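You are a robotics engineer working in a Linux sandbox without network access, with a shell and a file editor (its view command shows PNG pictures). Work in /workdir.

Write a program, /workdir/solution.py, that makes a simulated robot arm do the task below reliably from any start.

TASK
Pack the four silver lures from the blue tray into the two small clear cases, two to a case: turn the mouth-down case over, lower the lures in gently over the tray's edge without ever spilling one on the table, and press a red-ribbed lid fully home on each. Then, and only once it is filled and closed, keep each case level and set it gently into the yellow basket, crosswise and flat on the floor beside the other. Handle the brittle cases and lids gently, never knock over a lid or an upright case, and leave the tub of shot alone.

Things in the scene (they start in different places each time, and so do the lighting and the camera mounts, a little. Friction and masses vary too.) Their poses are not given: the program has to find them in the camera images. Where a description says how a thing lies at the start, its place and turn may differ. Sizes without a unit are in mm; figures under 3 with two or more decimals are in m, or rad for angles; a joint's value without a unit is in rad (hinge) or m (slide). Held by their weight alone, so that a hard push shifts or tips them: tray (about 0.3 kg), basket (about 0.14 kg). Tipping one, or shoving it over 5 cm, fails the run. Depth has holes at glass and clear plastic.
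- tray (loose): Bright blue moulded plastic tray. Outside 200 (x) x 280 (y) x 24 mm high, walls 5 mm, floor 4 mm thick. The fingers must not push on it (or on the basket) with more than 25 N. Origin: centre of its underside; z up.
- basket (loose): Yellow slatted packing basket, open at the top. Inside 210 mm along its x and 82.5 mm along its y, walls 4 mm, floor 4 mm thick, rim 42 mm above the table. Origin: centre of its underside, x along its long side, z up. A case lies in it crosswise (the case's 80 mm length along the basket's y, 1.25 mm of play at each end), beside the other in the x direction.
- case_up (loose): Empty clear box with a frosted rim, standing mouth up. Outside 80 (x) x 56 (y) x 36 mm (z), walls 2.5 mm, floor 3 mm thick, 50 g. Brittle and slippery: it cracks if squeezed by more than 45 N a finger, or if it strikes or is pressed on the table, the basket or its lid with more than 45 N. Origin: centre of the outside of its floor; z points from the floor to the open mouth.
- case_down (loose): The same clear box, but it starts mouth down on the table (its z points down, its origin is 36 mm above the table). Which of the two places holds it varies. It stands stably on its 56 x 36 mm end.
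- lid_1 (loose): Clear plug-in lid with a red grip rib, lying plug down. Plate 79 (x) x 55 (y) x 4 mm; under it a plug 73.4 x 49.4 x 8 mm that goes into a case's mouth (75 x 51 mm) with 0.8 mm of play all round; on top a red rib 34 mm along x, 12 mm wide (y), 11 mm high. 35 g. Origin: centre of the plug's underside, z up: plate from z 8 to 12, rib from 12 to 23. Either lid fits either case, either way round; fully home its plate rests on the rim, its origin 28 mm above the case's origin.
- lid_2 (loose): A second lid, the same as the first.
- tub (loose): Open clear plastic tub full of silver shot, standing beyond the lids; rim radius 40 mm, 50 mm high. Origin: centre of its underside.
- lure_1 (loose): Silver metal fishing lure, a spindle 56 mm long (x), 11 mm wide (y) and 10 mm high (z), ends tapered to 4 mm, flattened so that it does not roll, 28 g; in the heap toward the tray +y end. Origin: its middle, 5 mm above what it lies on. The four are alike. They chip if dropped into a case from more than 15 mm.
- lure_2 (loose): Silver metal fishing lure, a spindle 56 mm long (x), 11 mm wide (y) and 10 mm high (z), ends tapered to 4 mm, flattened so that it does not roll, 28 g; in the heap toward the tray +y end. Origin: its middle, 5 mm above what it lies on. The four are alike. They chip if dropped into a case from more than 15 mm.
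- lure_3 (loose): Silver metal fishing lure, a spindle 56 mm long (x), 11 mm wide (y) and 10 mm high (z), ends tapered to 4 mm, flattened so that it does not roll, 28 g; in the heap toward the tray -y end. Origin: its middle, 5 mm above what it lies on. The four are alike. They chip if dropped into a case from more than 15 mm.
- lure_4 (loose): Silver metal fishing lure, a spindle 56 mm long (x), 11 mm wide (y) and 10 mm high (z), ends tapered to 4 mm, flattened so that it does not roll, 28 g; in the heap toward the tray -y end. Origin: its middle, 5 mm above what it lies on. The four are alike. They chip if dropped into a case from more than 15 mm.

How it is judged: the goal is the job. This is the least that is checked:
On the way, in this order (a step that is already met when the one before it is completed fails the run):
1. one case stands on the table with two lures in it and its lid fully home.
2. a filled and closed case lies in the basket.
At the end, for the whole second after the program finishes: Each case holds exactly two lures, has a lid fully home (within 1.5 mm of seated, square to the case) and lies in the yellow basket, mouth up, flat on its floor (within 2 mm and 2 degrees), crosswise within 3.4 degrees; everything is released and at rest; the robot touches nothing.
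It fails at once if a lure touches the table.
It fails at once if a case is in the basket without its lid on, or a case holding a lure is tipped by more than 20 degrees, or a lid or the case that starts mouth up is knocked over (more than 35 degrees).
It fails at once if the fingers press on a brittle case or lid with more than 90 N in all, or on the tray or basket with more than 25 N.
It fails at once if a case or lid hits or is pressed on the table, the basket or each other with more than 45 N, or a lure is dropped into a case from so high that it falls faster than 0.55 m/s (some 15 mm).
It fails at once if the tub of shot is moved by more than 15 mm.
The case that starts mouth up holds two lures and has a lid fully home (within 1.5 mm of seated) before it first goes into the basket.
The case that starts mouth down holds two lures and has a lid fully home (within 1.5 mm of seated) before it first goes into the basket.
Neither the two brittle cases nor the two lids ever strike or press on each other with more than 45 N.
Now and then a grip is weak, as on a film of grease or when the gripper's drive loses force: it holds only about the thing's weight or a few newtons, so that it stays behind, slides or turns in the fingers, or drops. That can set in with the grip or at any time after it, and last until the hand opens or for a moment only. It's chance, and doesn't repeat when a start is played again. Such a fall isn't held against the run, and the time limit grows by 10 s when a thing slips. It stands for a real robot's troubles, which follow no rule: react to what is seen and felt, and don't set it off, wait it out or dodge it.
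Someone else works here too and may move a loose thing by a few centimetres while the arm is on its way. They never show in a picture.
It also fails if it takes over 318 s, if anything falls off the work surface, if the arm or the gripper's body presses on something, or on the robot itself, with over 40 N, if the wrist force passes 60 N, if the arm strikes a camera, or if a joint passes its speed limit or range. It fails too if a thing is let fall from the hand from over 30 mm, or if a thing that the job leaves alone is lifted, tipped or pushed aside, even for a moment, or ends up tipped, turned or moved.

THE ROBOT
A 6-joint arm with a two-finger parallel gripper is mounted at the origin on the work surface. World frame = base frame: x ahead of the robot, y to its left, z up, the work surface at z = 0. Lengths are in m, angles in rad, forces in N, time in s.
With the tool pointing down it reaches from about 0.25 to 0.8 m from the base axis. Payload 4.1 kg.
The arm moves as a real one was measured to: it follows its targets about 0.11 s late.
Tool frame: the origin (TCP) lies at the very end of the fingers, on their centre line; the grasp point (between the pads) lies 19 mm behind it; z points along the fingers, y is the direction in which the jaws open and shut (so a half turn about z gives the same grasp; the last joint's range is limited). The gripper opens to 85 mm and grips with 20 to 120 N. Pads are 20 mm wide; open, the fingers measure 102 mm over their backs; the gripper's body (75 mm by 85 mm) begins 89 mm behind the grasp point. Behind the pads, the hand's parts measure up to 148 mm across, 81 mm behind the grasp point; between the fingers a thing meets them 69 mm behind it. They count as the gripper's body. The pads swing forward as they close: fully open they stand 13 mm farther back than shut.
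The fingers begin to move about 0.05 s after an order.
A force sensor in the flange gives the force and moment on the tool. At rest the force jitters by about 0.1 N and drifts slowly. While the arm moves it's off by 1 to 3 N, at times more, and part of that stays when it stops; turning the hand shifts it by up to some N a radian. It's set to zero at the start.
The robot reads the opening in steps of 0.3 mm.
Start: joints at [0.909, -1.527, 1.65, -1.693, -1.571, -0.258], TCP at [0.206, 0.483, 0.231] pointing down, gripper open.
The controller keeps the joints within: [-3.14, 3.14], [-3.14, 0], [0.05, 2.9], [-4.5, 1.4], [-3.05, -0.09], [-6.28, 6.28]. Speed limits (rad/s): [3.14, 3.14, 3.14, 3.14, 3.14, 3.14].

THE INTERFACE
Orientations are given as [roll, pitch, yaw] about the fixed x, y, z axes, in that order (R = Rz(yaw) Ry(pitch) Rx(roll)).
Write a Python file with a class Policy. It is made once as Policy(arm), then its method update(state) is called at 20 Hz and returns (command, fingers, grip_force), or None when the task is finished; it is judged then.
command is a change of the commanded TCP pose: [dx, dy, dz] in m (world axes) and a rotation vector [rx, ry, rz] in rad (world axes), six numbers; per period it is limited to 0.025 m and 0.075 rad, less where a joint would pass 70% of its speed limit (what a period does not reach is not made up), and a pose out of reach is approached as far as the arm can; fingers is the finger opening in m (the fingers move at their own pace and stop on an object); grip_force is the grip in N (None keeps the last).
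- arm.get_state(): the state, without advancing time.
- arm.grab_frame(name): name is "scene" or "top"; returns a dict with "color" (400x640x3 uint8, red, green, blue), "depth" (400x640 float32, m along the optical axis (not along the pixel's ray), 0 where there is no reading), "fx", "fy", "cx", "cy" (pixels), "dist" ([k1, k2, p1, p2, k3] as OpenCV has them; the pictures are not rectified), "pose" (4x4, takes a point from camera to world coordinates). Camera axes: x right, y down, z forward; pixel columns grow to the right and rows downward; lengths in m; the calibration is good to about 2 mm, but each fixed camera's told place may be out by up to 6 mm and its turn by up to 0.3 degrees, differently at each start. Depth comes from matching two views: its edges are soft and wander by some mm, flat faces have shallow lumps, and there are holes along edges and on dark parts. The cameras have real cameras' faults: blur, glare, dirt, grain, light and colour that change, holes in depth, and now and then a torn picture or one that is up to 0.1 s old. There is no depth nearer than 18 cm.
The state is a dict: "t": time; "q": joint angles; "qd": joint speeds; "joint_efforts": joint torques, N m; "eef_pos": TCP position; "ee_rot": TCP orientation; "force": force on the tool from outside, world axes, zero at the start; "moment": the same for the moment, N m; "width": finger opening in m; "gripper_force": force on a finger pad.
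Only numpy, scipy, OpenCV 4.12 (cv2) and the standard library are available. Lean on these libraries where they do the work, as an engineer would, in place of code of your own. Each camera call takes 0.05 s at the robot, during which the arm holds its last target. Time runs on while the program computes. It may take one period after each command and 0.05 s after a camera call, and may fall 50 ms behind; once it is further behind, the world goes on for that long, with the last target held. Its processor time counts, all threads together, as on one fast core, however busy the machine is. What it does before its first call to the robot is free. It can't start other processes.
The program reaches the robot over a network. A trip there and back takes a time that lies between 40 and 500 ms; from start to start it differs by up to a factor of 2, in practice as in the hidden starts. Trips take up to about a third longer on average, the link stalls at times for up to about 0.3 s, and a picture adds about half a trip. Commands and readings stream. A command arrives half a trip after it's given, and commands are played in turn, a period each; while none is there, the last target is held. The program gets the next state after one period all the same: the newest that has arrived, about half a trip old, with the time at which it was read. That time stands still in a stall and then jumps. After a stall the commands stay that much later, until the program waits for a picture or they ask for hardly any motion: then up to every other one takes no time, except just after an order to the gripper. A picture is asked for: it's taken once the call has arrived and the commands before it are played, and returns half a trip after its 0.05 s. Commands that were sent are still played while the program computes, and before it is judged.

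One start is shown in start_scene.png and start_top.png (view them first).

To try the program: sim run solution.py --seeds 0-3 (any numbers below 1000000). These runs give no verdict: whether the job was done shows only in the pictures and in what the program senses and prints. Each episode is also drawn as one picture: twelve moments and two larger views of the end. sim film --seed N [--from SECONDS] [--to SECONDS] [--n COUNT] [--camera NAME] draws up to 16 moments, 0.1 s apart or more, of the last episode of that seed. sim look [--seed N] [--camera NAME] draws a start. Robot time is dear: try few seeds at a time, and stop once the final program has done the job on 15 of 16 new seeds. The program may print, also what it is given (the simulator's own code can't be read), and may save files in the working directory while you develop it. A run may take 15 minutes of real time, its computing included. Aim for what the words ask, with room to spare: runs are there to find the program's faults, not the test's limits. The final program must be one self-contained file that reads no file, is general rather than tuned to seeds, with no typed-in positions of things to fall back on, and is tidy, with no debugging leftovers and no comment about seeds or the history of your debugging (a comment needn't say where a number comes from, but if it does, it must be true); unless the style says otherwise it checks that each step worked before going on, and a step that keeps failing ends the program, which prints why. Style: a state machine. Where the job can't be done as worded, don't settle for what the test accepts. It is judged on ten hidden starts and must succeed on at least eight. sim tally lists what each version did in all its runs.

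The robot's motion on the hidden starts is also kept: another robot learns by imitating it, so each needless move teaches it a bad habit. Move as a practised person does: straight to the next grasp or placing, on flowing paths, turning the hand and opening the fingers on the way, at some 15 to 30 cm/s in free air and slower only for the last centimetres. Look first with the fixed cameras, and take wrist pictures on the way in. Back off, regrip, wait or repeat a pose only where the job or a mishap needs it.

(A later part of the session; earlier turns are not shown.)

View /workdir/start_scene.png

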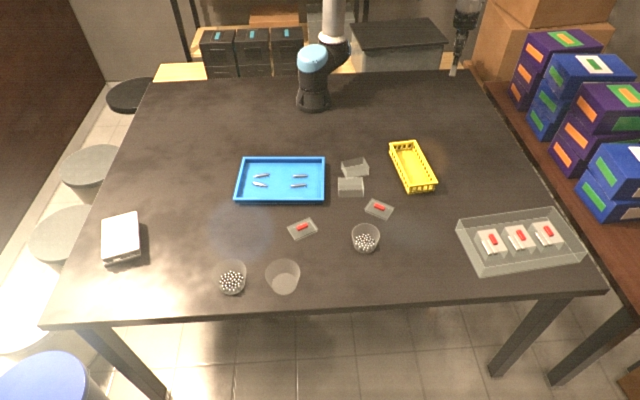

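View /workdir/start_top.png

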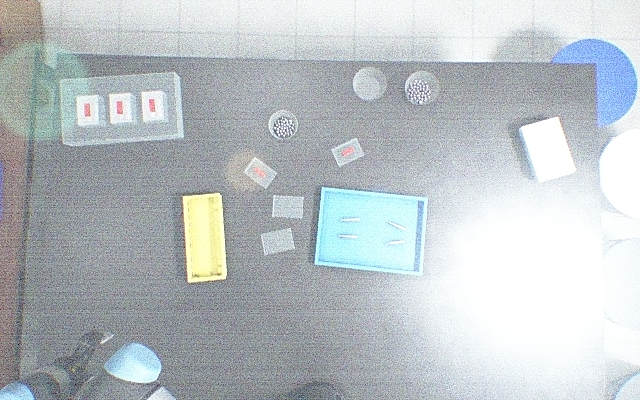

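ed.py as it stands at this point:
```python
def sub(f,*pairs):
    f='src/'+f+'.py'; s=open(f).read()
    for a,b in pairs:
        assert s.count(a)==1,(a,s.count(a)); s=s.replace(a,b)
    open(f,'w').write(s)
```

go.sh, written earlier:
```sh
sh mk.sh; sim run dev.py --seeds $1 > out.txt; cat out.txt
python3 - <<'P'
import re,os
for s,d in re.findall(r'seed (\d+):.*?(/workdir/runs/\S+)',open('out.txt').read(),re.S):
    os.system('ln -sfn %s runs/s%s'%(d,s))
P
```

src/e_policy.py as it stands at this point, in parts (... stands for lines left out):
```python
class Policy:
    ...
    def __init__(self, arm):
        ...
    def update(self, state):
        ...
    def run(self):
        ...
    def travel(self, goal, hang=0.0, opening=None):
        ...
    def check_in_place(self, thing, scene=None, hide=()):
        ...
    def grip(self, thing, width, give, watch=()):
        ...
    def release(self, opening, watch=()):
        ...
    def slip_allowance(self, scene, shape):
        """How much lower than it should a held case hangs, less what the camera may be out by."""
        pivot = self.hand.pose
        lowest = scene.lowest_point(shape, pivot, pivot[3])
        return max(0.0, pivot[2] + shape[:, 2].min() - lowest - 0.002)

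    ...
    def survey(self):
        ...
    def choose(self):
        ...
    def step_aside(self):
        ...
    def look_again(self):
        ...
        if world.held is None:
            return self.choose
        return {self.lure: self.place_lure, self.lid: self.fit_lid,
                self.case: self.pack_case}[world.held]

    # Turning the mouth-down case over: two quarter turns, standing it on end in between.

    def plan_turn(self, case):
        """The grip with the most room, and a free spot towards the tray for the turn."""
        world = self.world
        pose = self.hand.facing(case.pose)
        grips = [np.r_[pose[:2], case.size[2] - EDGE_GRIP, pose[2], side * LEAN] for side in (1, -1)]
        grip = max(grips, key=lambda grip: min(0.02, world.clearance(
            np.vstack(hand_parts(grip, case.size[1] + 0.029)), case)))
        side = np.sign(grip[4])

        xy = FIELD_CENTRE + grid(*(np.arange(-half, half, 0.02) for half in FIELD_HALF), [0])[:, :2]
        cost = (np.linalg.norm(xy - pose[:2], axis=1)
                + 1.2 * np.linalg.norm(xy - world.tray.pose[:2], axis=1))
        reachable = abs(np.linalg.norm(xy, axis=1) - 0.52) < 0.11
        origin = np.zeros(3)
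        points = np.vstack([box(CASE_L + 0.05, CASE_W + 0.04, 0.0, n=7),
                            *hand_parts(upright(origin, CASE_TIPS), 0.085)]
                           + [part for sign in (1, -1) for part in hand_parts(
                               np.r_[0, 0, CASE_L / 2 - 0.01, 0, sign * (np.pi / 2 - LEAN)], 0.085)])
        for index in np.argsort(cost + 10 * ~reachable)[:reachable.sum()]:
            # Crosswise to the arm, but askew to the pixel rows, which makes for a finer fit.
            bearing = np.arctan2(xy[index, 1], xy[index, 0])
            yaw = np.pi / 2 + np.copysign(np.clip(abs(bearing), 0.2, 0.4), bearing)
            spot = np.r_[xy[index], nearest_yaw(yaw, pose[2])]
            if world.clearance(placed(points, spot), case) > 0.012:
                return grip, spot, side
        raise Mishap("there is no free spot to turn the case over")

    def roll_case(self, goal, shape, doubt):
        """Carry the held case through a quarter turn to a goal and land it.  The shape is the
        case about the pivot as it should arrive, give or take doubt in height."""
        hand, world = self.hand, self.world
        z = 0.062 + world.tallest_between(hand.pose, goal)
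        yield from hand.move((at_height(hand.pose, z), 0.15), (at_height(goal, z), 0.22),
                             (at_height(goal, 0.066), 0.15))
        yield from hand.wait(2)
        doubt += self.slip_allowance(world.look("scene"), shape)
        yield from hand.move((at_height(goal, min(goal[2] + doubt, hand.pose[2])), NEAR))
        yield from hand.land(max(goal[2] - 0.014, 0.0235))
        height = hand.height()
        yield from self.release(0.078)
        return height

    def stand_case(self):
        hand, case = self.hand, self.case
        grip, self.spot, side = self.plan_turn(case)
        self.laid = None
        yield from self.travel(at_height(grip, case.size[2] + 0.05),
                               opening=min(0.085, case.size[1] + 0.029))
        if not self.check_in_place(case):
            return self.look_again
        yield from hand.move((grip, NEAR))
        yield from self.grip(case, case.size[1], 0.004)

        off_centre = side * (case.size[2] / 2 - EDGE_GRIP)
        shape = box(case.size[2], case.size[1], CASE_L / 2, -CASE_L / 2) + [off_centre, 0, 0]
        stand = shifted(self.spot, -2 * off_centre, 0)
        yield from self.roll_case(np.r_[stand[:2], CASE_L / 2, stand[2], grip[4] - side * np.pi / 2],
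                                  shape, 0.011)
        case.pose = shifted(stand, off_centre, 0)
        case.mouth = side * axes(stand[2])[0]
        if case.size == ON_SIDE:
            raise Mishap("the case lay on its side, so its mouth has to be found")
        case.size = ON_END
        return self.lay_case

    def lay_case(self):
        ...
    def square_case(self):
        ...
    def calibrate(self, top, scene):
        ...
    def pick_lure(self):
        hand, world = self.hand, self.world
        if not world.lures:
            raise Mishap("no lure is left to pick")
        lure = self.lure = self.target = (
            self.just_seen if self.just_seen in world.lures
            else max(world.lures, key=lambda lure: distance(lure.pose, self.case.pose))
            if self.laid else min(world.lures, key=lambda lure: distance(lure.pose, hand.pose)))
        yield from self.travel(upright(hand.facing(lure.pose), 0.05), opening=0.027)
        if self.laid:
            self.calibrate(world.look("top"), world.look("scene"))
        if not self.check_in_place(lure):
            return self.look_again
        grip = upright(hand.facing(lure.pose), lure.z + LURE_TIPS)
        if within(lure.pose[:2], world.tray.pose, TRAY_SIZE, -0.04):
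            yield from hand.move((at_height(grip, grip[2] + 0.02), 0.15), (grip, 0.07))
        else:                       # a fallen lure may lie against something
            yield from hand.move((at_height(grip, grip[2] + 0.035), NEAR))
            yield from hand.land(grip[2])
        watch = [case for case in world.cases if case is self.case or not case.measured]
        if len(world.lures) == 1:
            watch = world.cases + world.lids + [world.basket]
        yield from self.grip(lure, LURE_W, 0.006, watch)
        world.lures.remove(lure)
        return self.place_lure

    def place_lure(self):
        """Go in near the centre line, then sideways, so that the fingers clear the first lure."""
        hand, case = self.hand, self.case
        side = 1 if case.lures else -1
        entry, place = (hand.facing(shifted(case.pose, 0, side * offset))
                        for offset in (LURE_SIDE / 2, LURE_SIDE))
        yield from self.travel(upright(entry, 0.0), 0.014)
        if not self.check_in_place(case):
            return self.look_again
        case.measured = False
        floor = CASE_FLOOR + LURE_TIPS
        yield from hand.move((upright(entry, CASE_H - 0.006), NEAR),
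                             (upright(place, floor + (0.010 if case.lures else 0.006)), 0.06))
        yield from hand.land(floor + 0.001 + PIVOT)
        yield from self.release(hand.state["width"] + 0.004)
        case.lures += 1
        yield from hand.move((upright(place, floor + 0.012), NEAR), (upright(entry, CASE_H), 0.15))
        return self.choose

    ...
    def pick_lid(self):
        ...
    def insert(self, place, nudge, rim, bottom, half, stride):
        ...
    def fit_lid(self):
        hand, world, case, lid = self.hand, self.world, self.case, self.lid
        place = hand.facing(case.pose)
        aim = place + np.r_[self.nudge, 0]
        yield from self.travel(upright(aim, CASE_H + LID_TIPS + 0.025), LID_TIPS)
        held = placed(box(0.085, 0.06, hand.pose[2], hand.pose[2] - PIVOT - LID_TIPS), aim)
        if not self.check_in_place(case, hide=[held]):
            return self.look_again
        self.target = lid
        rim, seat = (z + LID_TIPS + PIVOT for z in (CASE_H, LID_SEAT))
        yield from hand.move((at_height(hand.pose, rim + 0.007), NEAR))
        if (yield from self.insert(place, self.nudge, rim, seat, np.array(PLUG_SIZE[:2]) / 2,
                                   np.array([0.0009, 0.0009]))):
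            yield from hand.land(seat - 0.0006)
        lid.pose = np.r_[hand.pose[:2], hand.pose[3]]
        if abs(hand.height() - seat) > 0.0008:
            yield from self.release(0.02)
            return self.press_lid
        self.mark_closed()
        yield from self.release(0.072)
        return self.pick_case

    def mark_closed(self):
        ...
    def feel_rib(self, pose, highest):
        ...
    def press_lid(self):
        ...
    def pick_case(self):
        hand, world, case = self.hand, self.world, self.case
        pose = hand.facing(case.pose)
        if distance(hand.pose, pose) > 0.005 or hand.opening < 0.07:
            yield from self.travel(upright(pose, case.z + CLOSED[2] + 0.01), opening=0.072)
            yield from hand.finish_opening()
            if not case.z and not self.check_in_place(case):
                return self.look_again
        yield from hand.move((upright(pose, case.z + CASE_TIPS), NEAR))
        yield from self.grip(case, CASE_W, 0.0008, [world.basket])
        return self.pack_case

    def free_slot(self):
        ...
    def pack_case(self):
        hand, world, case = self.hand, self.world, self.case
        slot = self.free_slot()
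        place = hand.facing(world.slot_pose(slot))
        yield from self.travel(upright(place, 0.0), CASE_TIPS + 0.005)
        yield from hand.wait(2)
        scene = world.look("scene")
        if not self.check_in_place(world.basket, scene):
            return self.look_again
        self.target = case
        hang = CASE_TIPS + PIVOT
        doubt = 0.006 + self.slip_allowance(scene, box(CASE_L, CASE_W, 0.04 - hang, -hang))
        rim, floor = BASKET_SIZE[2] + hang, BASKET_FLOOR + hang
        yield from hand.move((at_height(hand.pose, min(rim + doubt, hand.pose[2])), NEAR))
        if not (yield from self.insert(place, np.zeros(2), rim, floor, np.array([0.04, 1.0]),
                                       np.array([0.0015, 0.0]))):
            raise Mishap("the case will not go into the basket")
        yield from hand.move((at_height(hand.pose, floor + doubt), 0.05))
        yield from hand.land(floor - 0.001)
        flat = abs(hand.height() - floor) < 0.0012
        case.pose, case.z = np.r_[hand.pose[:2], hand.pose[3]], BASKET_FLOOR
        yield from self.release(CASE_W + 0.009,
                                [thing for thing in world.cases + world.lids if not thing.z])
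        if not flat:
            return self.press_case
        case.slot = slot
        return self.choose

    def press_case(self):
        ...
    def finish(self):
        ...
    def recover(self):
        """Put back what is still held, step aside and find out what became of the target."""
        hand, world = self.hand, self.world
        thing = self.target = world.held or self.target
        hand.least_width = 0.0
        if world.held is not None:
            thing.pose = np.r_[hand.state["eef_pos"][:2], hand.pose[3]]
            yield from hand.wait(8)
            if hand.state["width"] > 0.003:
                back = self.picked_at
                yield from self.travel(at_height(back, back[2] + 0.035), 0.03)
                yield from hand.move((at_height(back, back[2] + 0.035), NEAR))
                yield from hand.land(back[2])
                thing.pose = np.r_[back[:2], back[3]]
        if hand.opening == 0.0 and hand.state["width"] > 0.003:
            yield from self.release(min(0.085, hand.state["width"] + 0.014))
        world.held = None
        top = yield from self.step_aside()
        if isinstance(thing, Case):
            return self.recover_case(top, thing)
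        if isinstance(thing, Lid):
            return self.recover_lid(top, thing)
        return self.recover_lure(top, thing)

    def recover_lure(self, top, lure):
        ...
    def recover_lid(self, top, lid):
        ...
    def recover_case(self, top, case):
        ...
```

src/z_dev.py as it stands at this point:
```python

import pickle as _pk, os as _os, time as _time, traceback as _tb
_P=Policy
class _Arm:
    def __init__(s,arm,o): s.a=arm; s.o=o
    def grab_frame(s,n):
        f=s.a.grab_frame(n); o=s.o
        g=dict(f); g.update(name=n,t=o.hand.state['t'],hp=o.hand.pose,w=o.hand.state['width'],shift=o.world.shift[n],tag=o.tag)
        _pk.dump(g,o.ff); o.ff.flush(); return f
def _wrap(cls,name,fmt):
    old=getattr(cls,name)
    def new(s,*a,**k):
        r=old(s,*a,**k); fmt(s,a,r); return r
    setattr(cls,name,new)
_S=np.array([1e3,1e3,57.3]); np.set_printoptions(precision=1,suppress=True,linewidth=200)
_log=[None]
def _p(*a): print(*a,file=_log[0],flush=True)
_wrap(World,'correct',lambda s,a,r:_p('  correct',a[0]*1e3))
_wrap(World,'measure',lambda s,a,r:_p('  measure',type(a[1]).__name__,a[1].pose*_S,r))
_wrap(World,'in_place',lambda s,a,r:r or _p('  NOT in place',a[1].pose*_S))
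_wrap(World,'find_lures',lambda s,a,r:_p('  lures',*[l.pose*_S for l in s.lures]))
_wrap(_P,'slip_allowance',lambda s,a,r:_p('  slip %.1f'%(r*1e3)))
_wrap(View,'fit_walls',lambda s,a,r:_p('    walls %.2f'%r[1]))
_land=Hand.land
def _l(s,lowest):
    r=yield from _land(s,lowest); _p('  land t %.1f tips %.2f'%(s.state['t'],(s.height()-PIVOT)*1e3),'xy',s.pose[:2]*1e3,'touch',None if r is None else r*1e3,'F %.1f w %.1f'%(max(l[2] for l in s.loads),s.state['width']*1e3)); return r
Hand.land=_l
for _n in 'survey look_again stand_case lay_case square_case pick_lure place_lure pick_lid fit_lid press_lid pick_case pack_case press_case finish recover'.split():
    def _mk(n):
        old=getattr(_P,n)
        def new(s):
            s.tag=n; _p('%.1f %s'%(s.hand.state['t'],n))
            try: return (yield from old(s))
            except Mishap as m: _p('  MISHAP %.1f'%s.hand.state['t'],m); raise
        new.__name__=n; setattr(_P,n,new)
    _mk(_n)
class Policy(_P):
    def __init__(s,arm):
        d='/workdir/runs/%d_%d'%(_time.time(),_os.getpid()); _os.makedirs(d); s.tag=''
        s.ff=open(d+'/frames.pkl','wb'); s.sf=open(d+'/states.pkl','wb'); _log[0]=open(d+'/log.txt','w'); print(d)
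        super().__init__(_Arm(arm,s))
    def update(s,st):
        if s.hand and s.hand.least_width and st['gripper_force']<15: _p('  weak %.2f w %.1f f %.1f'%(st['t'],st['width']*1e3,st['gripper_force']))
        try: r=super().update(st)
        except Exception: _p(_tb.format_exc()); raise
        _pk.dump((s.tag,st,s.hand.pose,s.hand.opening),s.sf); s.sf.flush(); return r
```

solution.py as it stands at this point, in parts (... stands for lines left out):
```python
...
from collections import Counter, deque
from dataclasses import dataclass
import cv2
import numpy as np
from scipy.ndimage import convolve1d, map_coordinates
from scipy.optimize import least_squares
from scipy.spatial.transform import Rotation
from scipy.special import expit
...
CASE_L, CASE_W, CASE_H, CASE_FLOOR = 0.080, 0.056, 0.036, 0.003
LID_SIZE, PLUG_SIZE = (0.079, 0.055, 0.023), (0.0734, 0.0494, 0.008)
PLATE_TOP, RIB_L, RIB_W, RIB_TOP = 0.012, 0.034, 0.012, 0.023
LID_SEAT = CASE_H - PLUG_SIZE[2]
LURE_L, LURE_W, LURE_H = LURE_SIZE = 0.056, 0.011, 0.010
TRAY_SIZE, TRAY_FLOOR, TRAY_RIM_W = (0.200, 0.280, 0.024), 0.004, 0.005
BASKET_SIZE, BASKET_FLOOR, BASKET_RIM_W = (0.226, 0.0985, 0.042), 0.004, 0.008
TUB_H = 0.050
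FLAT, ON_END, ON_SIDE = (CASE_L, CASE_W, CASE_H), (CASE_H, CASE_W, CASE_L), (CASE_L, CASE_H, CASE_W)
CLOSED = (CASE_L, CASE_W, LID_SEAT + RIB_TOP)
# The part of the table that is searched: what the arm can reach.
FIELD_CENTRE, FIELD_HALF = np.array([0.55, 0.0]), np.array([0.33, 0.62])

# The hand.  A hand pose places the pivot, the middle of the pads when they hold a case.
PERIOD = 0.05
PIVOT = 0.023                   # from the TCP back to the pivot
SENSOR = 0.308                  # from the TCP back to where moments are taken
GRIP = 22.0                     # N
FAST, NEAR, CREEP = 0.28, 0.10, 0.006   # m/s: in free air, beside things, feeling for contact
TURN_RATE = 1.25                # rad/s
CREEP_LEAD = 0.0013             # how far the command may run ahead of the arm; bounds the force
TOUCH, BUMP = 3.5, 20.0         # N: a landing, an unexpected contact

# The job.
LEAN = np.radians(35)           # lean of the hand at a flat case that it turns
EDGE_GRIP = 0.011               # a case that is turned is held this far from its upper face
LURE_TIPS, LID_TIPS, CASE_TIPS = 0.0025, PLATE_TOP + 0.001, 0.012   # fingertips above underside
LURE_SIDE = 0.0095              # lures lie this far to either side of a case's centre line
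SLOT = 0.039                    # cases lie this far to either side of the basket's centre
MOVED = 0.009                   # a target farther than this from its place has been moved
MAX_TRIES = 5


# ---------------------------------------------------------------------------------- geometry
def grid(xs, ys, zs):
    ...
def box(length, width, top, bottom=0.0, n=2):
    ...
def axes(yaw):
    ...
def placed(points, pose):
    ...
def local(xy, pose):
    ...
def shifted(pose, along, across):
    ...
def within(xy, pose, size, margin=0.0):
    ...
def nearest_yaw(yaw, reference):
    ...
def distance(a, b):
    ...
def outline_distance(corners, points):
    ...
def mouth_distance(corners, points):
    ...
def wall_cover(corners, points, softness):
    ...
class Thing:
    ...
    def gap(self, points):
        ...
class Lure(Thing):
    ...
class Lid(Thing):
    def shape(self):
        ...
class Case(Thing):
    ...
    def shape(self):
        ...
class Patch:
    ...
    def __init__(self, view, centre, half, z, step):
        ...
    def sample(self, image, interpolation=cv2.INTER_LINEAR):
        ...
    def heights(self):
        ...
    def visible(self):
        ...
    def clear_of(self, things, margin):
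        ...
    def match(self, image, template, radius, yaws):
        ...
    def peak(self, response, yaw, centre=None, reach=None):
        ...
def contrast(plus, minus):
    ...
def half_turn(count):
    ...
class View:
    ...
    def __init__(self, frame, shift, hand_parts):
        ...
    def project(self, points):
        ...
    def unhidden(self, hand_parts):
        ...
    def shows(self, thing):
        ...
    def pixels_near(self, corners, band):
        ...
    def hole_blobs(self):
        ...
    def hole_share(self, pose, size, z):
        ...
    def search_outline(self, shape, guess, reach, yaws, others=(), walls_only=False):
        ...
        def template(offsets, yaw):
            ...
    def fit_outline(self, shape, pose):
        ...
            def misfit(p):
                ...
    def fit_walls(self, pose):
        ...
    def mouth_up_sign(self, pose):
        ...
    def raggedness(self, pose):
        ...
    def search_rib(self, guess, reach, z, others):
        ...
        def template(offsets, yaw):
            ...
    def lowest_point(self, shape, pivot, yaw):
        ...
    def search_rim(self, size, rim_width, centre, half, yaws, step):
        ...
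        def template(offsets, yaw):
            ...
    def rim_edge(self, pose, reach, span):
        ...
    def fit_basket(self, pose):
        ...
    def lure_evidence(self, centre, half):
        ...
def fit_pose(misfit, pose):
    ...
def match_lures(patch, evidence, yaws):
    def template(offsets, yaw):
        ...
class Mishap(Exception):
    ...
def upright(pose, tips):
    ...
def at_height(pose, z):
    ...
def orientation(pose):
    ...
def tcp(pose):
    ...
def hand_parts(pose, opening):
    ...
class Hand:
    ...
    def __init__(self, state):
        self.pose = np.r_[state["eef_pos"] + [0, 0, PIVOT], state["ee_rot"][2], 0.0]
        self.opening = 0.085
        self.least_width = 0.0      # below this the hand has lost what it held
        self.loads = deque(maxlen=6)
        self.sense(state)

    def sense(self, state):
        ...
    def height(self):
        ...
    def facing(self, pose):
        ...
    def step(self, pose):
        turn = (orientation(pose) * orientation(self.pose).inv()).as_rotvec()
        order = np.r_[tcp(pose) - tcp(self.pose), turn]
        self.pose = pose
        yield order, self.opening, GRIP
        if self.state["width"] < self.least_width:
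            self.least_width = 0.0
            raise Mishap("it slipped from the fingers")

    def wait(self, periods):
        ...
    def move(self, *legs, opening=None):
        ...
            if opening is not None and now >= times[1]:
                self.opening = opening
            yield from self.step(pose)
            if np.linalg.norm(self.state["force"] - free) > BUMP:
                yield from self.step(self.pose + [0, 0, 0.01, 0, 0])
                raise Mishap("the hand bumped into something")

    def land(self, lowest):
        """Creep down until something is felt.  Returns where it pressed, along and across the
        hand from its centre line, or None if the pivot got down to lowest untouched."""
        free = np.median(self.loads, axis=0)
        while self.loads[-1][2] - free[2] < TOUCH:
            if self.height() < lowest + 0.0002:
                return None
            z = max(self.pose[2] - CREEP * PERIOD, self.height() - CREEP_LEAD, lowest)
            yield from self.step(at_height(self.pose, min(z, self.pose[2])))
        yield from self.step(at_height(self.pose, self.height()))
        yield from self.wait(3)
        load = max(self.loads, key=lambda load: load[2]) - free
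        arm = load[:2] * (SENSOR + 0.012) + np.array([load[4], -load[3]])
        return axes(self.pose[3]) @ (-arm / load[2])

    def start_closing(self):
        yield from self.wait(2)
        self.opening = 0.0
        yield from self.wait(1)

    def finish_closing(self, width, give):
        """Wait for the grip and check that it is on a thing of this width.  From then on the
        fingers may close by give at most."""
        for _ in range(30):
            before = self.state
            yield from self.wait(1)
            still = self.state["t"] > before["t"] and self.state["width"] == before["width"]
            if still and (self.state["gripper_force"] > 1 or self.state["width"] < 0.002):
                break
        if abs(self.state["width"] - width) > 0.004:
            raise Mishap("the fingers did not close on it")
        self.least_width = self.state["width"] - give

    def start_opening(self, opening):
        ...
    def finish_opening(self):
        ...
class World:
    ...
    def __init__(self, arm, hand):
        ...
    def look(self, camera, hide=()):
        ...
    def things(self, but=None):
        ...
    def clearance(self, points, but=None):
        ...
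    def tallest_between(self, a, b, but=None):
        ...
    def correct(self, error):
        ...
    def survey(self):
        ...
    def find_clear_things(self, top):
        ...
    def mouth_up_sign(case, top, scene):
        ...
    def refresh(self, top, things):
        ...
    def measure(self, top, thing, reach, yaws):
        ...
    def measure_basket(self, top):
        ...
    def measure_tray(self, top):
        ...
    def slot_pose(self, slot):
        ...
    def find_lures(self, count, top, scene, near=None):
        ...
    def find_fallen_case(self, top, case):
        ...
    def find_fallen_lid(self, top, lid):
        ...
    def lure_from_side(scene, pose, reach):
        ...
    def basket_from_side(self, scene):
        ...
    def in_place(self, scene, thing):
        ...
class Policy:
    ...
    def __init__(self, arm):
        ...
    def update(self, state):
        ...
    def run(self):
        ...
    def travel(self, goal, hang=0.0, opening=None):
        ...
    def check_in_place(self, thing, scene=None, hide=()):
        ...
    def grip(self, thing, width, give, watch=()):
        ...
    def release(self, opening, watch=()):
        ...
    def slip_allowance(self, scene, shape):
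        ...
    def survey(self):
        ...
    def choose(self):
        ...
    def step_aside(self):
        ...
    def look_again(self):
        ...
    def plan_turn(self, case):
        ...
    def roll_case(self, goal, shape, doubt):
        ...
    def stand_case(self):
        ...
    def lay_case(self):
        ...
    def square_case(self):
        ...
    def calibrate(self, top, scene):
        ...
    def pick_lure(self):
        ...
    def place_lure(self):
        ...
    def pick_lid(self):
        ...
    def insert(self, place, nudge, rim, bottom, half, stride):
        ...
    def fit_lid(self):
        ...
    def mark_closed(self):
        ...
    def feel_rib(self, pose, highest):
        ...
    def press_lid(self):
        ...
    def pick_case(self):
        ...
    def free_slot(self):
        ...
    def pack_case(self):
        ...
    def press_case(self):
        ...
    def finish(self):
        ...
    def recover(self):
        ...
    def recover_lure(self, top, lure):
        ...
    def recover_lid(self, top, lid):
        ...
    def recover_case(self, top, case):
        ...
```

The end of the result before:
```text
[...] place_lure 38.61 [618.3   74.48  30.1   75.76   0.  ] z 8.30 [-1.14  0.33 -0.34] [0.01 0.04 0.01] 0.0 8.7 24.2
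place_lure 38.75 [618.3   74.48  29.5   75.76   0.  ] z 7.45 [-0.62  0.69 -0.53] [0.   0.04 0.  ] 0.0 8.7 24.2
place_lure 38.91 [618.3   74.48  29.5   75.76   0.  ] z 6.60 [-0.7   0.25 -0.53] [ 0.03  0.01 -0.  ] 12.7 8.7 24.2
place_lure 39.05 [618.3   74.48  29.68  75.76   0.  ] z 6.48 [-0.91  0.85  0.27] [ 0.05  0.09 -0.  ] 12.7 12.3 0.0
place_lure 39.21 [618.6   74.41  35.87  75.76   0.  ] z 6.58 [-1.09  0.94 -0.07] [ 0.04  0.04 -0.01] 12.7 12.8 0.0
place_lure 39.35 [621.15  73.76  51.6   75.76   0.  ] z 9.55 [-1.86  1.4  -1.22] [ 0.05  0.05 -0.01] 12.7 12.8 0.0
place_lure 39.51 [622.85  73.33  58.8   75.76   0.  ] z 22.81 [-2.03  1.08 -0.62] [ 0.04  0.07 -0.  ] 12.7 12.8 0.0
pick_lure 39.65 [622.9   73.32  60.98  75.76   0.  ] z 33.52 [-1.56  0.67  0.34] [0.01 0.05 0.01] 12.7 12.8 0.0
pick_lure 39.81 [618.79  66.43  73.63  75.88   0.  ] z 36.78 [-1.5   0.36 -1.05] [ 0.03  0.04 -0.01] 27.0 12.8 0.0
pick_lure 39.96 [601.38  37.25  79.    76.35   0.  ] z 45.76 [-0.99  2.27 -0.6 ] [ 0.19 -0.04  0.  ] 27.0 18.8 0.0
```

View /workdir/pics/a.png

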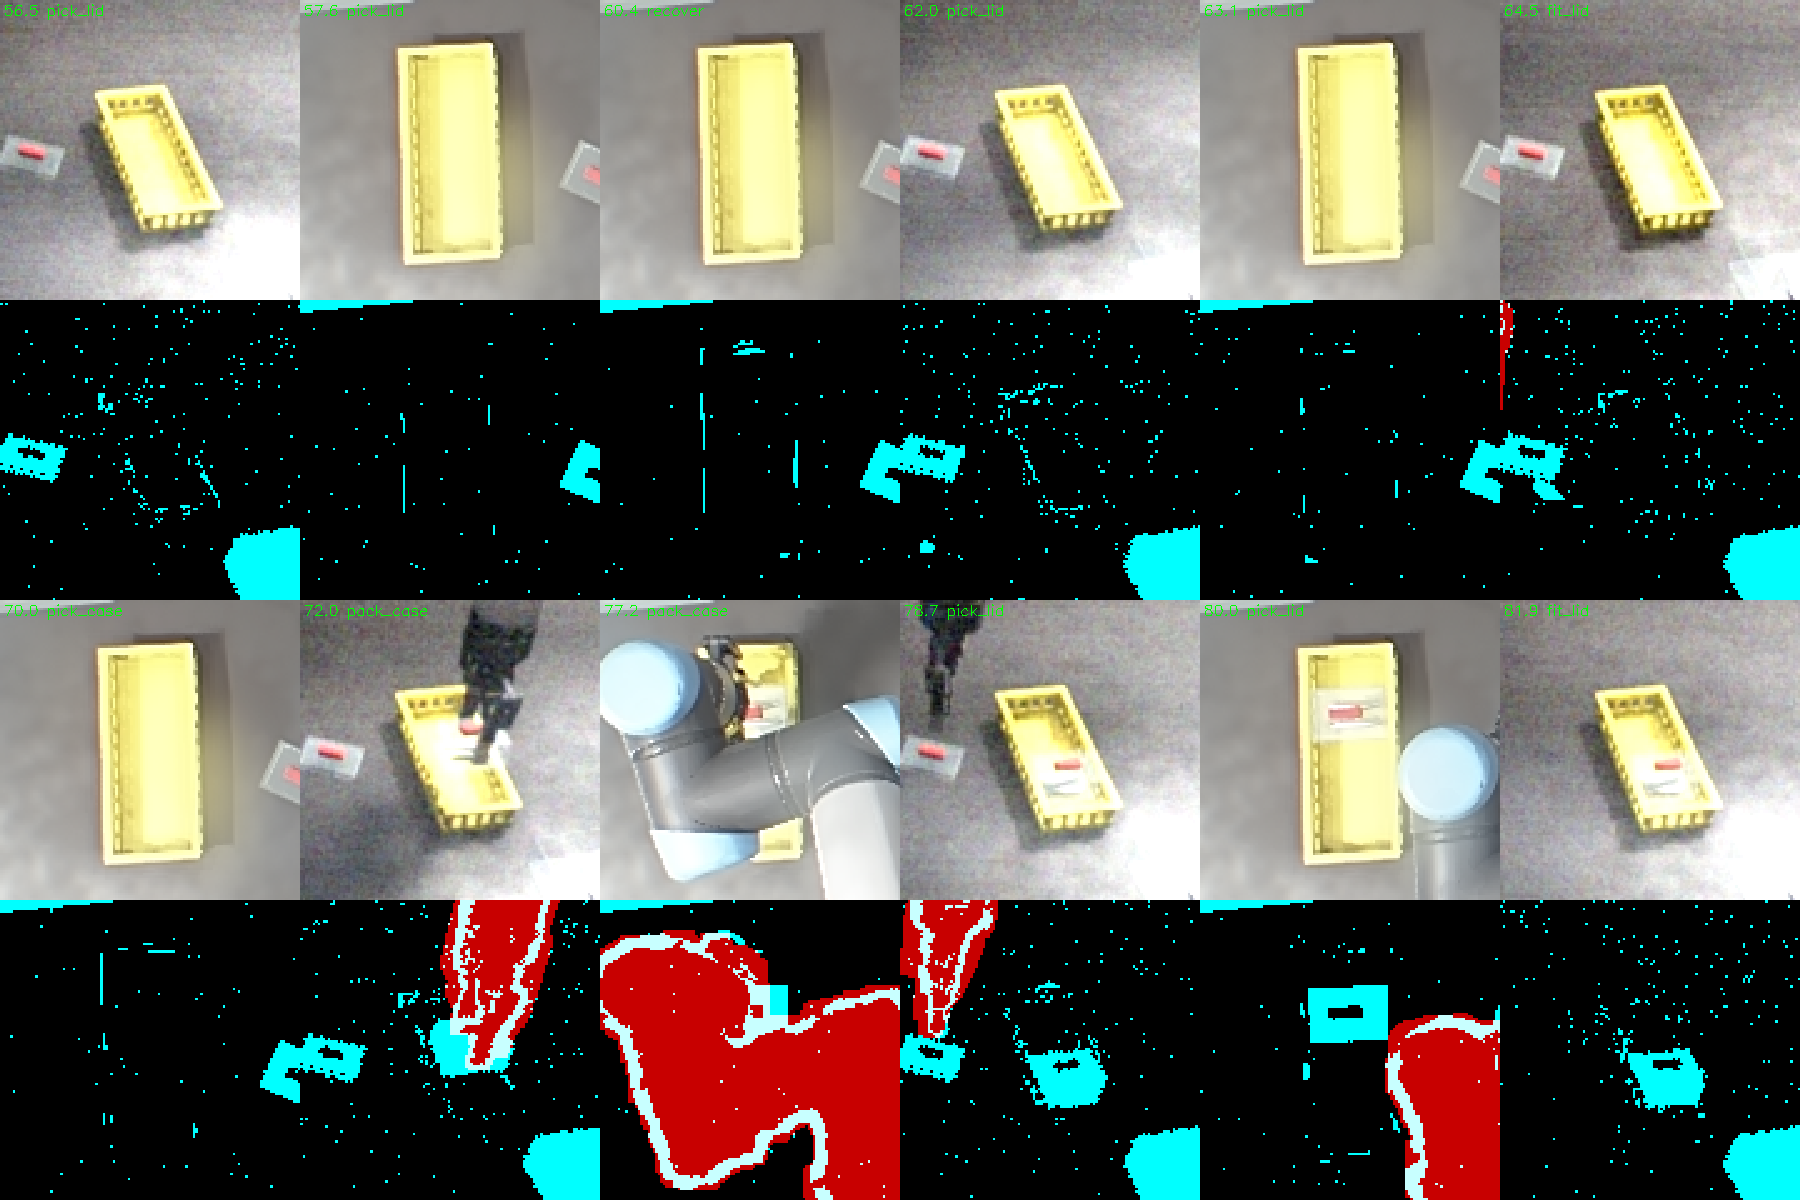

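```bash
cd /workdir; python3 - <<'E'
from ed import sub
sub('a_head',("LURE_SIDE = 0.0095 ","LURE_SIDE = 0.009  "),("GRIP = 22.0                     # N","GRIP, WEAK = 22.0, 10.0         # N on a pad: as ordered, and too little to trust"))
sub('c_hand',('''        self.loads = deque''','''        self.held_for = 0           # periods since the grip
        self.weak_for = 0           # periods for which that grip has been weak
        self.loads = deque'''),
('''        if self.state["width"] < self.least_width:
            self.least_width = 0.0
            raise Mishap("it slipped from the fingers")
''','''        if self.least_width:
            self.watch_grip()

    def watch_grip(self):
        """A grip that fails at the lift is given up; later on it is better to go on with care."""
        self.held_for += 1
        self.weak_for += self.state["gripper_force"] < WEAK
        if self.state["width"] < self.least_width:
            raise Mishap("it slipped from the fingers")
        if self.held_for < 16 and self.weak_for >= 3:
            raise Mishap("the grip is weak")

    def slack(self):
        """How much lower the held thing may hang because the grip has been weak."""
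        return 0.022 if self.weak_for else 0.0
'''),
("    def land(self, lowest):","    def land(self, lowest, force=TOUCH):"),("free[2] < TOUCH","free[2] < force"),
('''        self.least_width = self.state["width"] - give
''','''        self.least_width = min(self.state["width"], width - 0.001) - give
        self.held_for = self.weak_for = 0
'''),
('''(self.state["gripper_force"] > 1 or''','''(self.state["gripper_force"] > 0.2 or'''),
('''    def start_closing(self):''','''    def lower(self, z, speed=NEAR):
        """Go straight down to a pivot height, if above it."""
        if z < self.pose[2]:
            yield from self.move((at_height(self.pose, z), speed))

    def start_closing(self):'''))
s=open('src/e_policy.py').read()
a=s.index("    def plan_turn("); b=s.index("    def roll_case(")
s=s[:a]+'''    def plan_grip(self, case, opening):
        """The leaning grip on the side that has room for the hand."""
        pose = self.hand.facing(case.pose)
        grips = [np.r_[pose[:2], case.size[2] - EDGE_GRIP, pose[2], lean] for lean in (LEAN, -LEAN)]
        return max(grips, key=lambda grip: min(
            0.02, self.world.clearance(np.vstack(hand_parts(grip, opening)), case)))

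    def plan_spot(self, case):
        """A spot towards the tray's edge with room for the turn and for all later grips."""
        world = self.world
        xy = FIELD_CENTRE + grid(*(np.arange(-half, half, 0.02) for half in FIELD_HALF), [0])[:, :2]
        xy = xy[abs(np.linalg.norm(xy, axis=1) - 0.52) < 0.11]
        cost = (np.linalg.norm(xy - case.pose[:2], axis=1)
                + 1.2 * np.linalg.norm(xy - world.tray.pose[:2], axis=1))
        poses = [upright(np.zeros(3), CASE_TIPS)] + [
            np.array([0, 0, CASE_L / 2 - 0.01, 0, side * (np.pi / 2 - LEAN)]) for side in (1, -1)]
        points = np.vstack([box(CASE_L + 0.05, CASE_W + 0.04, 0.0, n=7)]
                           + [part for pose in poses for part in hand_parts(pose, 0.085)])
        for x, y in xy[np.argsort(cost)]:
            # Crosswise to the arm, but askew to the pixel rows, which makes for a finer fit.
            bearing = np.arctan2(y, x)
            spot = np.array([x, y, np.pi / 2 + np.copysign(np.clip(abs(bearing), 0.2, 0.4), y)])
            if world.clearance(placed(points, spot), case) > 0.012:
                return self.hand.facing(spot)
        raise Mishap("there is no free spot to turn the case over")

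'''+s[b:]
open('src/e_policy.py','w').write(s)
sub('e_policy',('''        grip, self.spot, side = self.plan_turn(case)
        self.laid = None
        yield from self.travel(at_height(grip, case.size[2] + 0.05),
                               opening=min(0.085, case.size[1] + 0.029))
''','''        opening = case.size[1] + 0.029
        grip = self.plan_grip(case, opening)
        yield from self.travel(at_height(grip, case.size[2] + 0.05), opening=opening)
'''),('''        yield from self.grip(case, case.size[1], 0.004)

''','''        yield from self.grip(case, case.size[1], 0.004, self.world.cases + self.world.lids)

        self.spot, self.laid, side = self.plan_spot(case), None, np.sign(grip[4])
'''),
('''        yield from hand.move((at_height(goal, min(goal[2] + doubt, hand.pose[2])), NEAR))
''','''        yield from hand.lower(goal[2] + doubt)
'''),
("shape[:, 2].min() - lowest - 0.002)","shape[:, 2].min() - lowest - 0.002) + self.hand.slack() / 3"),
("if within(lure.pose[:2], world.tray.pose, TRAY_SIZE, -0.04):","if lure.side_pose is not None and within(lure.pose[:2], world.tray.pose, TRAY_SIZE, -0.04):"),
('''        else:                       # a fallen lure may lie against something
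            yield from hand.move((at_height(grip, grip[2] + 0.035), NEAR))
''','''        else:                       # not checked, or fallen where it may lie against something
            yield from hand.move((at_height(grip, grip[2] + 0.012), NEAR))
'''),
('''        yield from hand.move((upright(entry, CASE_H - 0.006), NEAR),
                             (upright(place, floor + (0.010 if case.lures else 0.006)), 0.06))
        yield from hand.land(floor + 0.001 + PIVOT)
        yield from self.release(hand.state["width"] + 0.004)
        case.lures += 1
        yield from hand.move((upright(place, floor + 0.012), NEAR), (upright(entry, CASE_H), 0.15))
''','''        doubt = max(0.009 if case.lures else 0.006, hand.slack())
        yield from hand.move((upright(entry, CASE_H - 0.006), NEAR),
                             (upright(place, floor + doubt), 0.06))
        # A lure that has turned in the fingers is pressed level again.
        yield from hand.land(floor + 0.001 + PIVOT, 10.0 if hand.slack() else TOUCH)
        yield from self.release(LURE_W + 0.0025)
        case.lures += 1
'''),
("yield from hand.move((at_height(hand.pose, rim + 0.007), NEAR))","yield from hand.lower(rim + 0.007 + hand.slack() / 2)"),
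("yield from hand.move((at_height(hand.pose, min(rim + doubt, hand.pose[2])), NEAR))","yield from hand.lower(rim + doubt)"),
("yield from hand.move((at_height(hand.pose, floor + doubt), 0.05))","yield from hand.lower(floor + doubt, 0.05)"),
('''            yield from hand.wait(8)
            if hand.state["width"] > 0.003:
                back = self.picked_at
                yield from self.travel(at_height(back, back[2] + 0.035), 0.03)
                yield from hand.move((at_height(back, back[2] + 0.035), NEAR))
                yield from hand.land(back[2])
''','''            yield from hand.wait(6)
            back = self.picked_at
            if hand.state["width"] > 0.003 and distance(hand.pose, back) > 0.05:
                yield from self.travel(back, 0.03)
            if hand.state["width"] > 0.003:
                yield from hand.move((at_height(back, hand.pose[2]), NEAR))
                yield from hand.lower(back[2] + 0.03, 0.06)
                yield from hand.land(back[2])
'''),
("yield from self.grip(case, CASE_W, 0.0008, [world.basket])","yield from self.grip(case, CASE_W, 0.001, [world.basket])"))
sub('z_dev',("def _l(s,lowest):\n    r=yield from _land(s,lowest)","def _l(s,*a):\n    r=yield from _land(s,*a)"))
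E
time sh go.sh 1-4; for s in 1 2 3 4; do echo == $s; grep -v -e 'measure.*True' -e 'walls 0.[012]' runs/s$s/log.txt; done
```

```text
seed 1: ran (83.04 s, 0.12 s of it while the program computed)
  peaks (forces smoothed over 0.04 s; joint_speed as a share of its limit): {'wrist_N': 14.07, 'joint_speed': 0.4}
  printed:
    /workdir/runs/1799221012_13973
    Done: both cases are filled, closed and in the basket.
seed 2: ran (100.73 s, 0.12 s of it while the program computed)
  peaks (forces smoothed over 0.04 s; joint_speed as a share of its limit): {'wrist_N': 14.14, 'joint_speed': 0.4}; upsets: ['case_up was moved 19 mm at 2.0 s']
  printed:
    /workdir/runs/1799221012_13979
    59.8 s, pack_case: the grip is weak
    Done: both cases are filled, closed and in the basket.
seed 3: ran (88.83 s, 0.12 s of it while the program computed)
  peaks (forces smoothed over 0.04 s; joint_speed as a share of its limit): {'wrist_N': 12.71, 'joint_speed': 0.42}; upsets: ['case_up was moved 25 mm at 1.4 s']
  printed:
    /workdir/runs/1799221012_13977
    77.8 s: the target seems to have been moved
    Done: both cases are filled, closed and in the basket.
seed 4: stopped at 80.13 s: the program stopped with an error, or used up its computing time (80.13 s, 0.19 s of it while the program computed)
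  peaks (forces smoothed over 0.04 s; joint_speed as a share of its limit): {'wrist_N': 8.47, 'joint_speed': 0.4}
  printed:
    Traceback (most recent call last):
      File "/workdir/dev.py", line 1398, in update
        try: r=super().update(st)
               ~~~~~~~~~~~~~~^^^^
      File "/workdir/dev.py", line 854, in update
        return next(self.machine, None)
      File "/workdir/dev.py", line 860, in run
        state = yield from state()
                ^^^^^^^^^^^^^^^^^^
      File "/workdir/dev.py", line 1387, in new
        try: return (yield from old(s))
                     ^^^^^^^^^^^^^^^^^
      File "/workdir/dev.py", line 1262, in pack_case
        yield from self.release(CASE_W + 0.009,
      File "/workdir/dev.py", line 906, in release
        self.world.refresh(self.world.look("top"), watch)
                           ~~~~~~~~~~~~~~~^^^^^^^
      File "/workdir/dev.py", line 628, in look
        return View(self.arm.grab_frame(camera), self.shift[camera], parts)
                    ~~~~~~~~~~~~~~~~~~~^^^^^^^^
      File "/workdir/dev.py", line 1363, in grab_frame
        _pk.dump(g,o.ff); o.ff.flush(); return f
        ~~~~~~~~^^^^^^^^
    OSError: [Errno 27] File too large
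    /workdir/runs/1799221012_13976
    18.4 s: the target seems to have been moved
    29.8 s: the target seems to have been moved
    34.5 s, place_lure: the grip is weak
    46.7 s: the target seems to have been moved
    56.2 s: the target seems to have been moved
seed 1 drawn, picture: /workdir/pics/film_22_1.png
seed 2 drawn, picture: /workdir/pics/film_22_2.png
seed 3 drawn, picture: /workdir/pics/film_22_3.png
seed 4 drawn, picture: /workdir/pics/film_22_4.png
4 run
== 1
0.0 survey
  lures [ 488. -387.   70.] [ 528. -397.   90.] [ 494. -263.   80.] [ 540. -267.   90.]
  correct [ 2.7 -3.6]
0.4 stand_case
  slip 0.0
  land t 9.0 tips 21.65 xy [ 517.2 -113.7] touch [242.3  -8.6] F 12.8 w 55.0
9.3 lay_case
  slip 0.0
  land t 15.8 tips 3.74 xy [ 520. -100.] touch [192.   6.] F 12.6 w 55.0
16.1 pick_lure
  correct [ 3.3 -3.8]
19.4 place_lure
  land t 24.1 tips 6.61 xy [442.5  47.5] touch None F 0.5 w 8.7
24.2 pick_lure
27.4 place_lure
  land t 31.3 tips 11.40 xy [425.3  42.2] touch [ 10.2 -26. ] F 8.1 w 8.7
31.4 pick_lure
34.6 place_lure
  land t 38.2 tips 6.56 xy [ 528.8 -101.8] touch None F 0.5 w 8.7
38.4 pick_lure
41.5 place_lure
  land t 45.3 tips 11.80 xy [511.2 -98.2] touch [ 12.7 -23. ] F 10.3 w 8.7
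45.4 pick_lid
48.2 fit_lid
  land t 51.8 tips 47.17 xy [433.8  45. ] touch None F 0.7 w 10.0
  land t 53.2 tips 41.25 xy [433.8  45. ] touch [-3.6 -6.4] F 15.3 w 10.0
53.8 pick_case
54.8 pack_case
  slip 0.0
  land t 59.1 tips 52.01 xy [458.1 383.8] touch None F -1.1 w 54.7
  land t 61.4 tips 16.31 xy [458.1 383.8] touch [  2.5 -43.2] F 8.8 w 54.7
61.6 pick_lid
65.3 fit_lid
  land t 69.4 tips 47.13 xy [ 520. -100.] touch None F 1.2 w 10.0
  land t 70.8 tips 41.14 xy [ 520. -100.] touch [-25.4  -1.1] F 10.4 w 10.0
71.3 pick_case
72.3 pack_case
  slip 2.0
  land t 77.7 tips 52.18 xy [377.2 386. ] touch None F -0.1 w 54.7
  land t 80.3 tips 16.36 xy [377.2 386. ] touch [-16.4 -26.4] F 11.4 w 54.7
80.5 finish
== 2
0.0 survey
  lures [ 545. -375.   80.] [ 579. -265.   80.] [ 505. -363.   70.] [ 545. -245.   60.]
  correct [-1.8  1.8]
0.5 stand_case
  slip 2.0
  land t 9.4 tips 18.82 xy [497.2 -73.7] touch [272.5  11.6] F 15.5 w 55.0
9.8 lay_case
  slip 6.0
  land t 17.1 tips 4.59 xy [500. -60.] touch [128.2  -0.6] F 11.4 w 54.7
17.4 pick_lure
  correct [-3.9 -2.2]
20.9 place_lure
  land t 26.1 tips 6.60 xy [539.7 192.6] touch None F 0.7 w 8.7
26.3 pick_lure
30.0 place_lure
  land t 34.5 tips 11.55 xy [522.1 196.3] touch [ 3. 14.] F 8.7 w 8.7
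34.8 pick_lure
38.5 place_lure
  land t 42.4 tips 6.63 xy [508.8 -61.9] touch None F 0.9 w 8.7
42.6 pick_lure
45.7 place_lure
  land t 49.6 tips 11.91 xy [491.2 -58.1] touch [  3.6 -11. ] F 11.3 w 8.7
49.8 pick_lid
52.6 fit_lid
  land t 56.5 tips 47.08 xy [530.9 194.4] touch None F 0.0 w 10.0
  land t 57.9 tips 41.15 xy [530.9 194.4] touch [-8.4  2.8] F 9.7 w 10.0
58.5 pick_case
59.5 pack_case
  weak 59.67 w 55.8 f 3.8
  weak 59.73 w 56.0 f 1.0
  weak 59.77 w 56.0 f 1.0
  MISHAP 59.8 the grip is weak
59.8 recover
  land t 62.4 tips 14.87 xy [530.9 194.4] touch [-21.9  55.1] F 10.5 w 54.2
64.5 press_lid
  land t 69.3 tips 50.54 xy [530.7 195. ] touch [-4.5  8. ] F 11.6 w 0.0
69.3 pick_case
71.6 pack_case
  slip 0.0
  land t 75.6 tips 52.17 xy [586.8 453.9] touch None F -0.7 w 54.7
  land t 77.8 tips 16.40 xy [586.8 453.9] touch [ -8.7 -14.2] F 6.9 w 54.7
78.1 pick_lid
82.4 fit_lid
  land t 86.1 tips 47.06 xy [500. -60.] touch None F 0.1 w 10.0
  land t 87.5 tips 41.21 xy [500. -60.] touch [-19.2   9.8] F 11.3 w 10.0
88.0 pick_case
89.0 pack_case
  slip 0.0
  land t 94.1 tips 54.07 xy [506.4 462.4] touch [ 75.8 -35.8] F 6.3 w 54.7
  land t 95.6 tips 52.14 xy [506.2 460.9] touch None F -0.9 w 54.7
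  land t 97.9 tips 16.37 xy [506.2 460.9] touch [  1.5 -49.7] F 7.3 w 54.7
98.2 finish
== 3
0.0 survey
  lures [ 508. -264.   90.] [ 500. -388.  100.] [ 466. -254.   70.] [ 458. -388.   80.]
  correct [0.5 0.9]
0.4 stand_case
  slip 6.0
  land t 9.7 tips 21.12 xy [522.8 -86.3] touch [-225.4    5.6] F 8.7 w 55.0
9.9 lay_case
  slip 2.0
  land t 17.5 tips 3.21 xy [ 520. -100.] touch [-190.8  -41.6] F 7.3 w 55.0
17.7 pick_lure
  correct [-1.   3.9]
20.9 place_lure
  land t 25.7 tips 6.60 xy [419.5 127.4] touch None F -0.6 w 8.7
25.8 pick_lure
29.1 place_lure
  land t 33.2 tips 11.97 xy [401.6 125.1] touch [-28.1   6.3] F 10.6 w 8.7
33.4 pick_lure
36.7 place_lure
  land t 40.1 tips 6.57 xy [ 528.8 -101.9] touch None F 0.2 w 8.7
40.3 pick_lure
43.3 place_lure
  land t 47.0 tips 11.89 xy [511.2 -98.1] touch [-5.  13.5] F 6.8 w 8.7
47.1 pick_lid
50.3 fit_lid
  land t 54.2 tips 47.14 xy [410.5 126.2] touch None F -0.0 w 10.0
  land t 55.6 tips 41.25 xy [410.5 126.2] touch [ -4.4 -10. ] F 13.4 w 10.0
56.1 pick_case
57.1 pack_case
  slip 2.0
  land t 61.4 tips 52.05 xy [455.6 384. ] touch None F -1.2 w 54.7
  land t 64.0 tips 16.26 xy [455.6 384. ] touch [-15.4 -58.9] F 7.1 w 54.7
64.2 pick_lid
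68.0 fit_lid
  land t 72.0 tips 46.98 xy [ 520. -100.] touch None F -0.4 w 10.0
  land t 73.5 tips 41.17 xy [ 520. -100.] touch [32.1  7. ] F 7.0 w 10.0
74.1 pick_case
75.1 pack_case
  NOT in place [416.7 387.2 175.4]
77.8 look_again
79.5 pack_case
  slip 0.0
  land t 83.6 tips 52.04 xy [380.9 390.2] touch None F -1.8 w 54.7
  land t 86.1 tips 16.32 xy [380.9 390.2] touch [ -6.8 -31.7] F 11.8 w 54.7
86.3 finish
== 4
0.0 survey
  lures [ 527. -357.   80.] [ 485. -343.   70.] [ 523. -221.   70.] [ 563. -235.   90.]
  correct [-2.7 -1.3]
0.4 stand_case
  slip 0.0
  land t 8.9 tips 19.01 xy [577.2 113.7] touch [-213.5  -66.6] F 8.8 w 55.0
9.2 lay_case
  slip 0.0
  land t 15.9 tips 2.42 xy [580. 100.] touch [-176.9    8.8] F 10.4 w 55.0
16.1 pick_lure
  correct [ 4.5 -1.2]
  NOT in place [ 528.8 -359.6   80. ]
18.4 look_again
  lures [ 485.8 -345.6   70. ] [ 527.8 -359.6   80. ] [ 523.8 -221.6   70. ] [ 563.8 -237.6   90. ]
20.4 pick_lure
23.2 place_lure
  land t 27.9 tips 6.60 xy [588.9 101.7] touch None F 0.9 w 8.7
28.0 pick_lure
  NOT in place [ 523.8 -221.6   70. ]
29.8 look_again
  lures [ 485.8 -347.6   70. ] [ 525.8 -219.6   70. ] [ 563.8 -237.6   90. ]
31.4 pick_lure
34.4 place_lure
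  weak 34.42 w 10.8 f 1.3
  weak 34.48 w 10.8 f 1.3
  weak 34.52 w 10.8 f 1.3
  MISHAP 34.5 the grip is weak
34.5 recover
  land t 35.8 tips 6.64 xy [ 525.8 -219.6] touch None F 0.4 w 10.8
  lures [ 485.8 -346.6   70. ] [ 523.8 -220.6   70. ] [ 563.8 -238.6   90. ]
37.8 pick_lure
40.5 place_lure
  land t 44.9 tips 11.93 xy [571.2  98.3] touch [ -0.8 -32.5] F 7.4 w 8.7
45.0 pick_lure
  NOT in place [ 523.8 -220.6   70. ]
46.7 look_again
  lures [ 523.8 -219.6   70. ] [ 563.8 -237.6   90. ]
48.4 pick_lure
51.2 place_lure
  land t 54.7 tips 6.70 xy [553.  -33.2] touch None F 0.5 w 8.7
54.9 pick_lure
  NOT in place [ 563.8 -237.6   90. ]
56.2 look_again
  lures [ 563.8 -237.6   90. ]
57.9 pick_lure
60.9 place_lure
  land t 64.3 tips 11.89 xy [536.  -27.3] touch [19.9 -2.6] F 7.6 w 8.7
64.4 pick_lid
67.1 fit_lid
  land t 70.7 tips 47.10 xy [580. 100.] touch None F 0.2 w 10.0
  land t 72.3 tips 41.12 xy [580. 100.] touch [-24.3 -39.2] F 9.4 w 10.0
72.9 pick_case
73.9 pack_case
  slip 0.0
  land t 77.7 tips 52.14 xy [612.3 264.8] touch None F -0.8 w 54.5
  land t 79.9 tips 16.36 xy [612.3 264.8] touch [27.  -7.4] F 7.4 w 54.5
Traceback (most recent call last):
  File "/workdir/dev.py", line 1398, in update
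    try: r=super().update(st)
           ~~~~~~~~~~~~~~^^^^
  File "/workdir/dev.py", line 854, in update
    return next(self.machine, None)
  File "/workdir/dev.py", line 860, in run
    state = yield from state()
            ^^^^^^^^^^^^^^^^^^
  File "/workdir/dev.py", line 1387, in new
    try: return (yield from old(s))
                 ^^^^^^^^^^^^^^^^^
  File "/workdir/dev.py", line 1262, in pack_case
    yield from self.release(CASE_W + 0.009,
  File "/workdir/dev.py", line 906, in release
    self.world.refresh(self.world.look("top"), watch)
                       ~~~~~~~~~~~~~~~^^^^^^^
  File "/workdir/dev.py", line 628, in look
    return View(self.arm.grab_frame(camera), self.shift[camera], parts)
                ~~~~~~~~~~~~~~~~~~~^^^^^^^^
  File "/workdir/dev.py", line 1363, in grab_frame
    _pk.dump(g,o.ff); o.ff.flush(); return f
    ~~~~~~~~^^^^^^^^
OSError: [Errno 27] File too large


real	2m39.354s
user	0m0.106s
sys	0m0.055s
```

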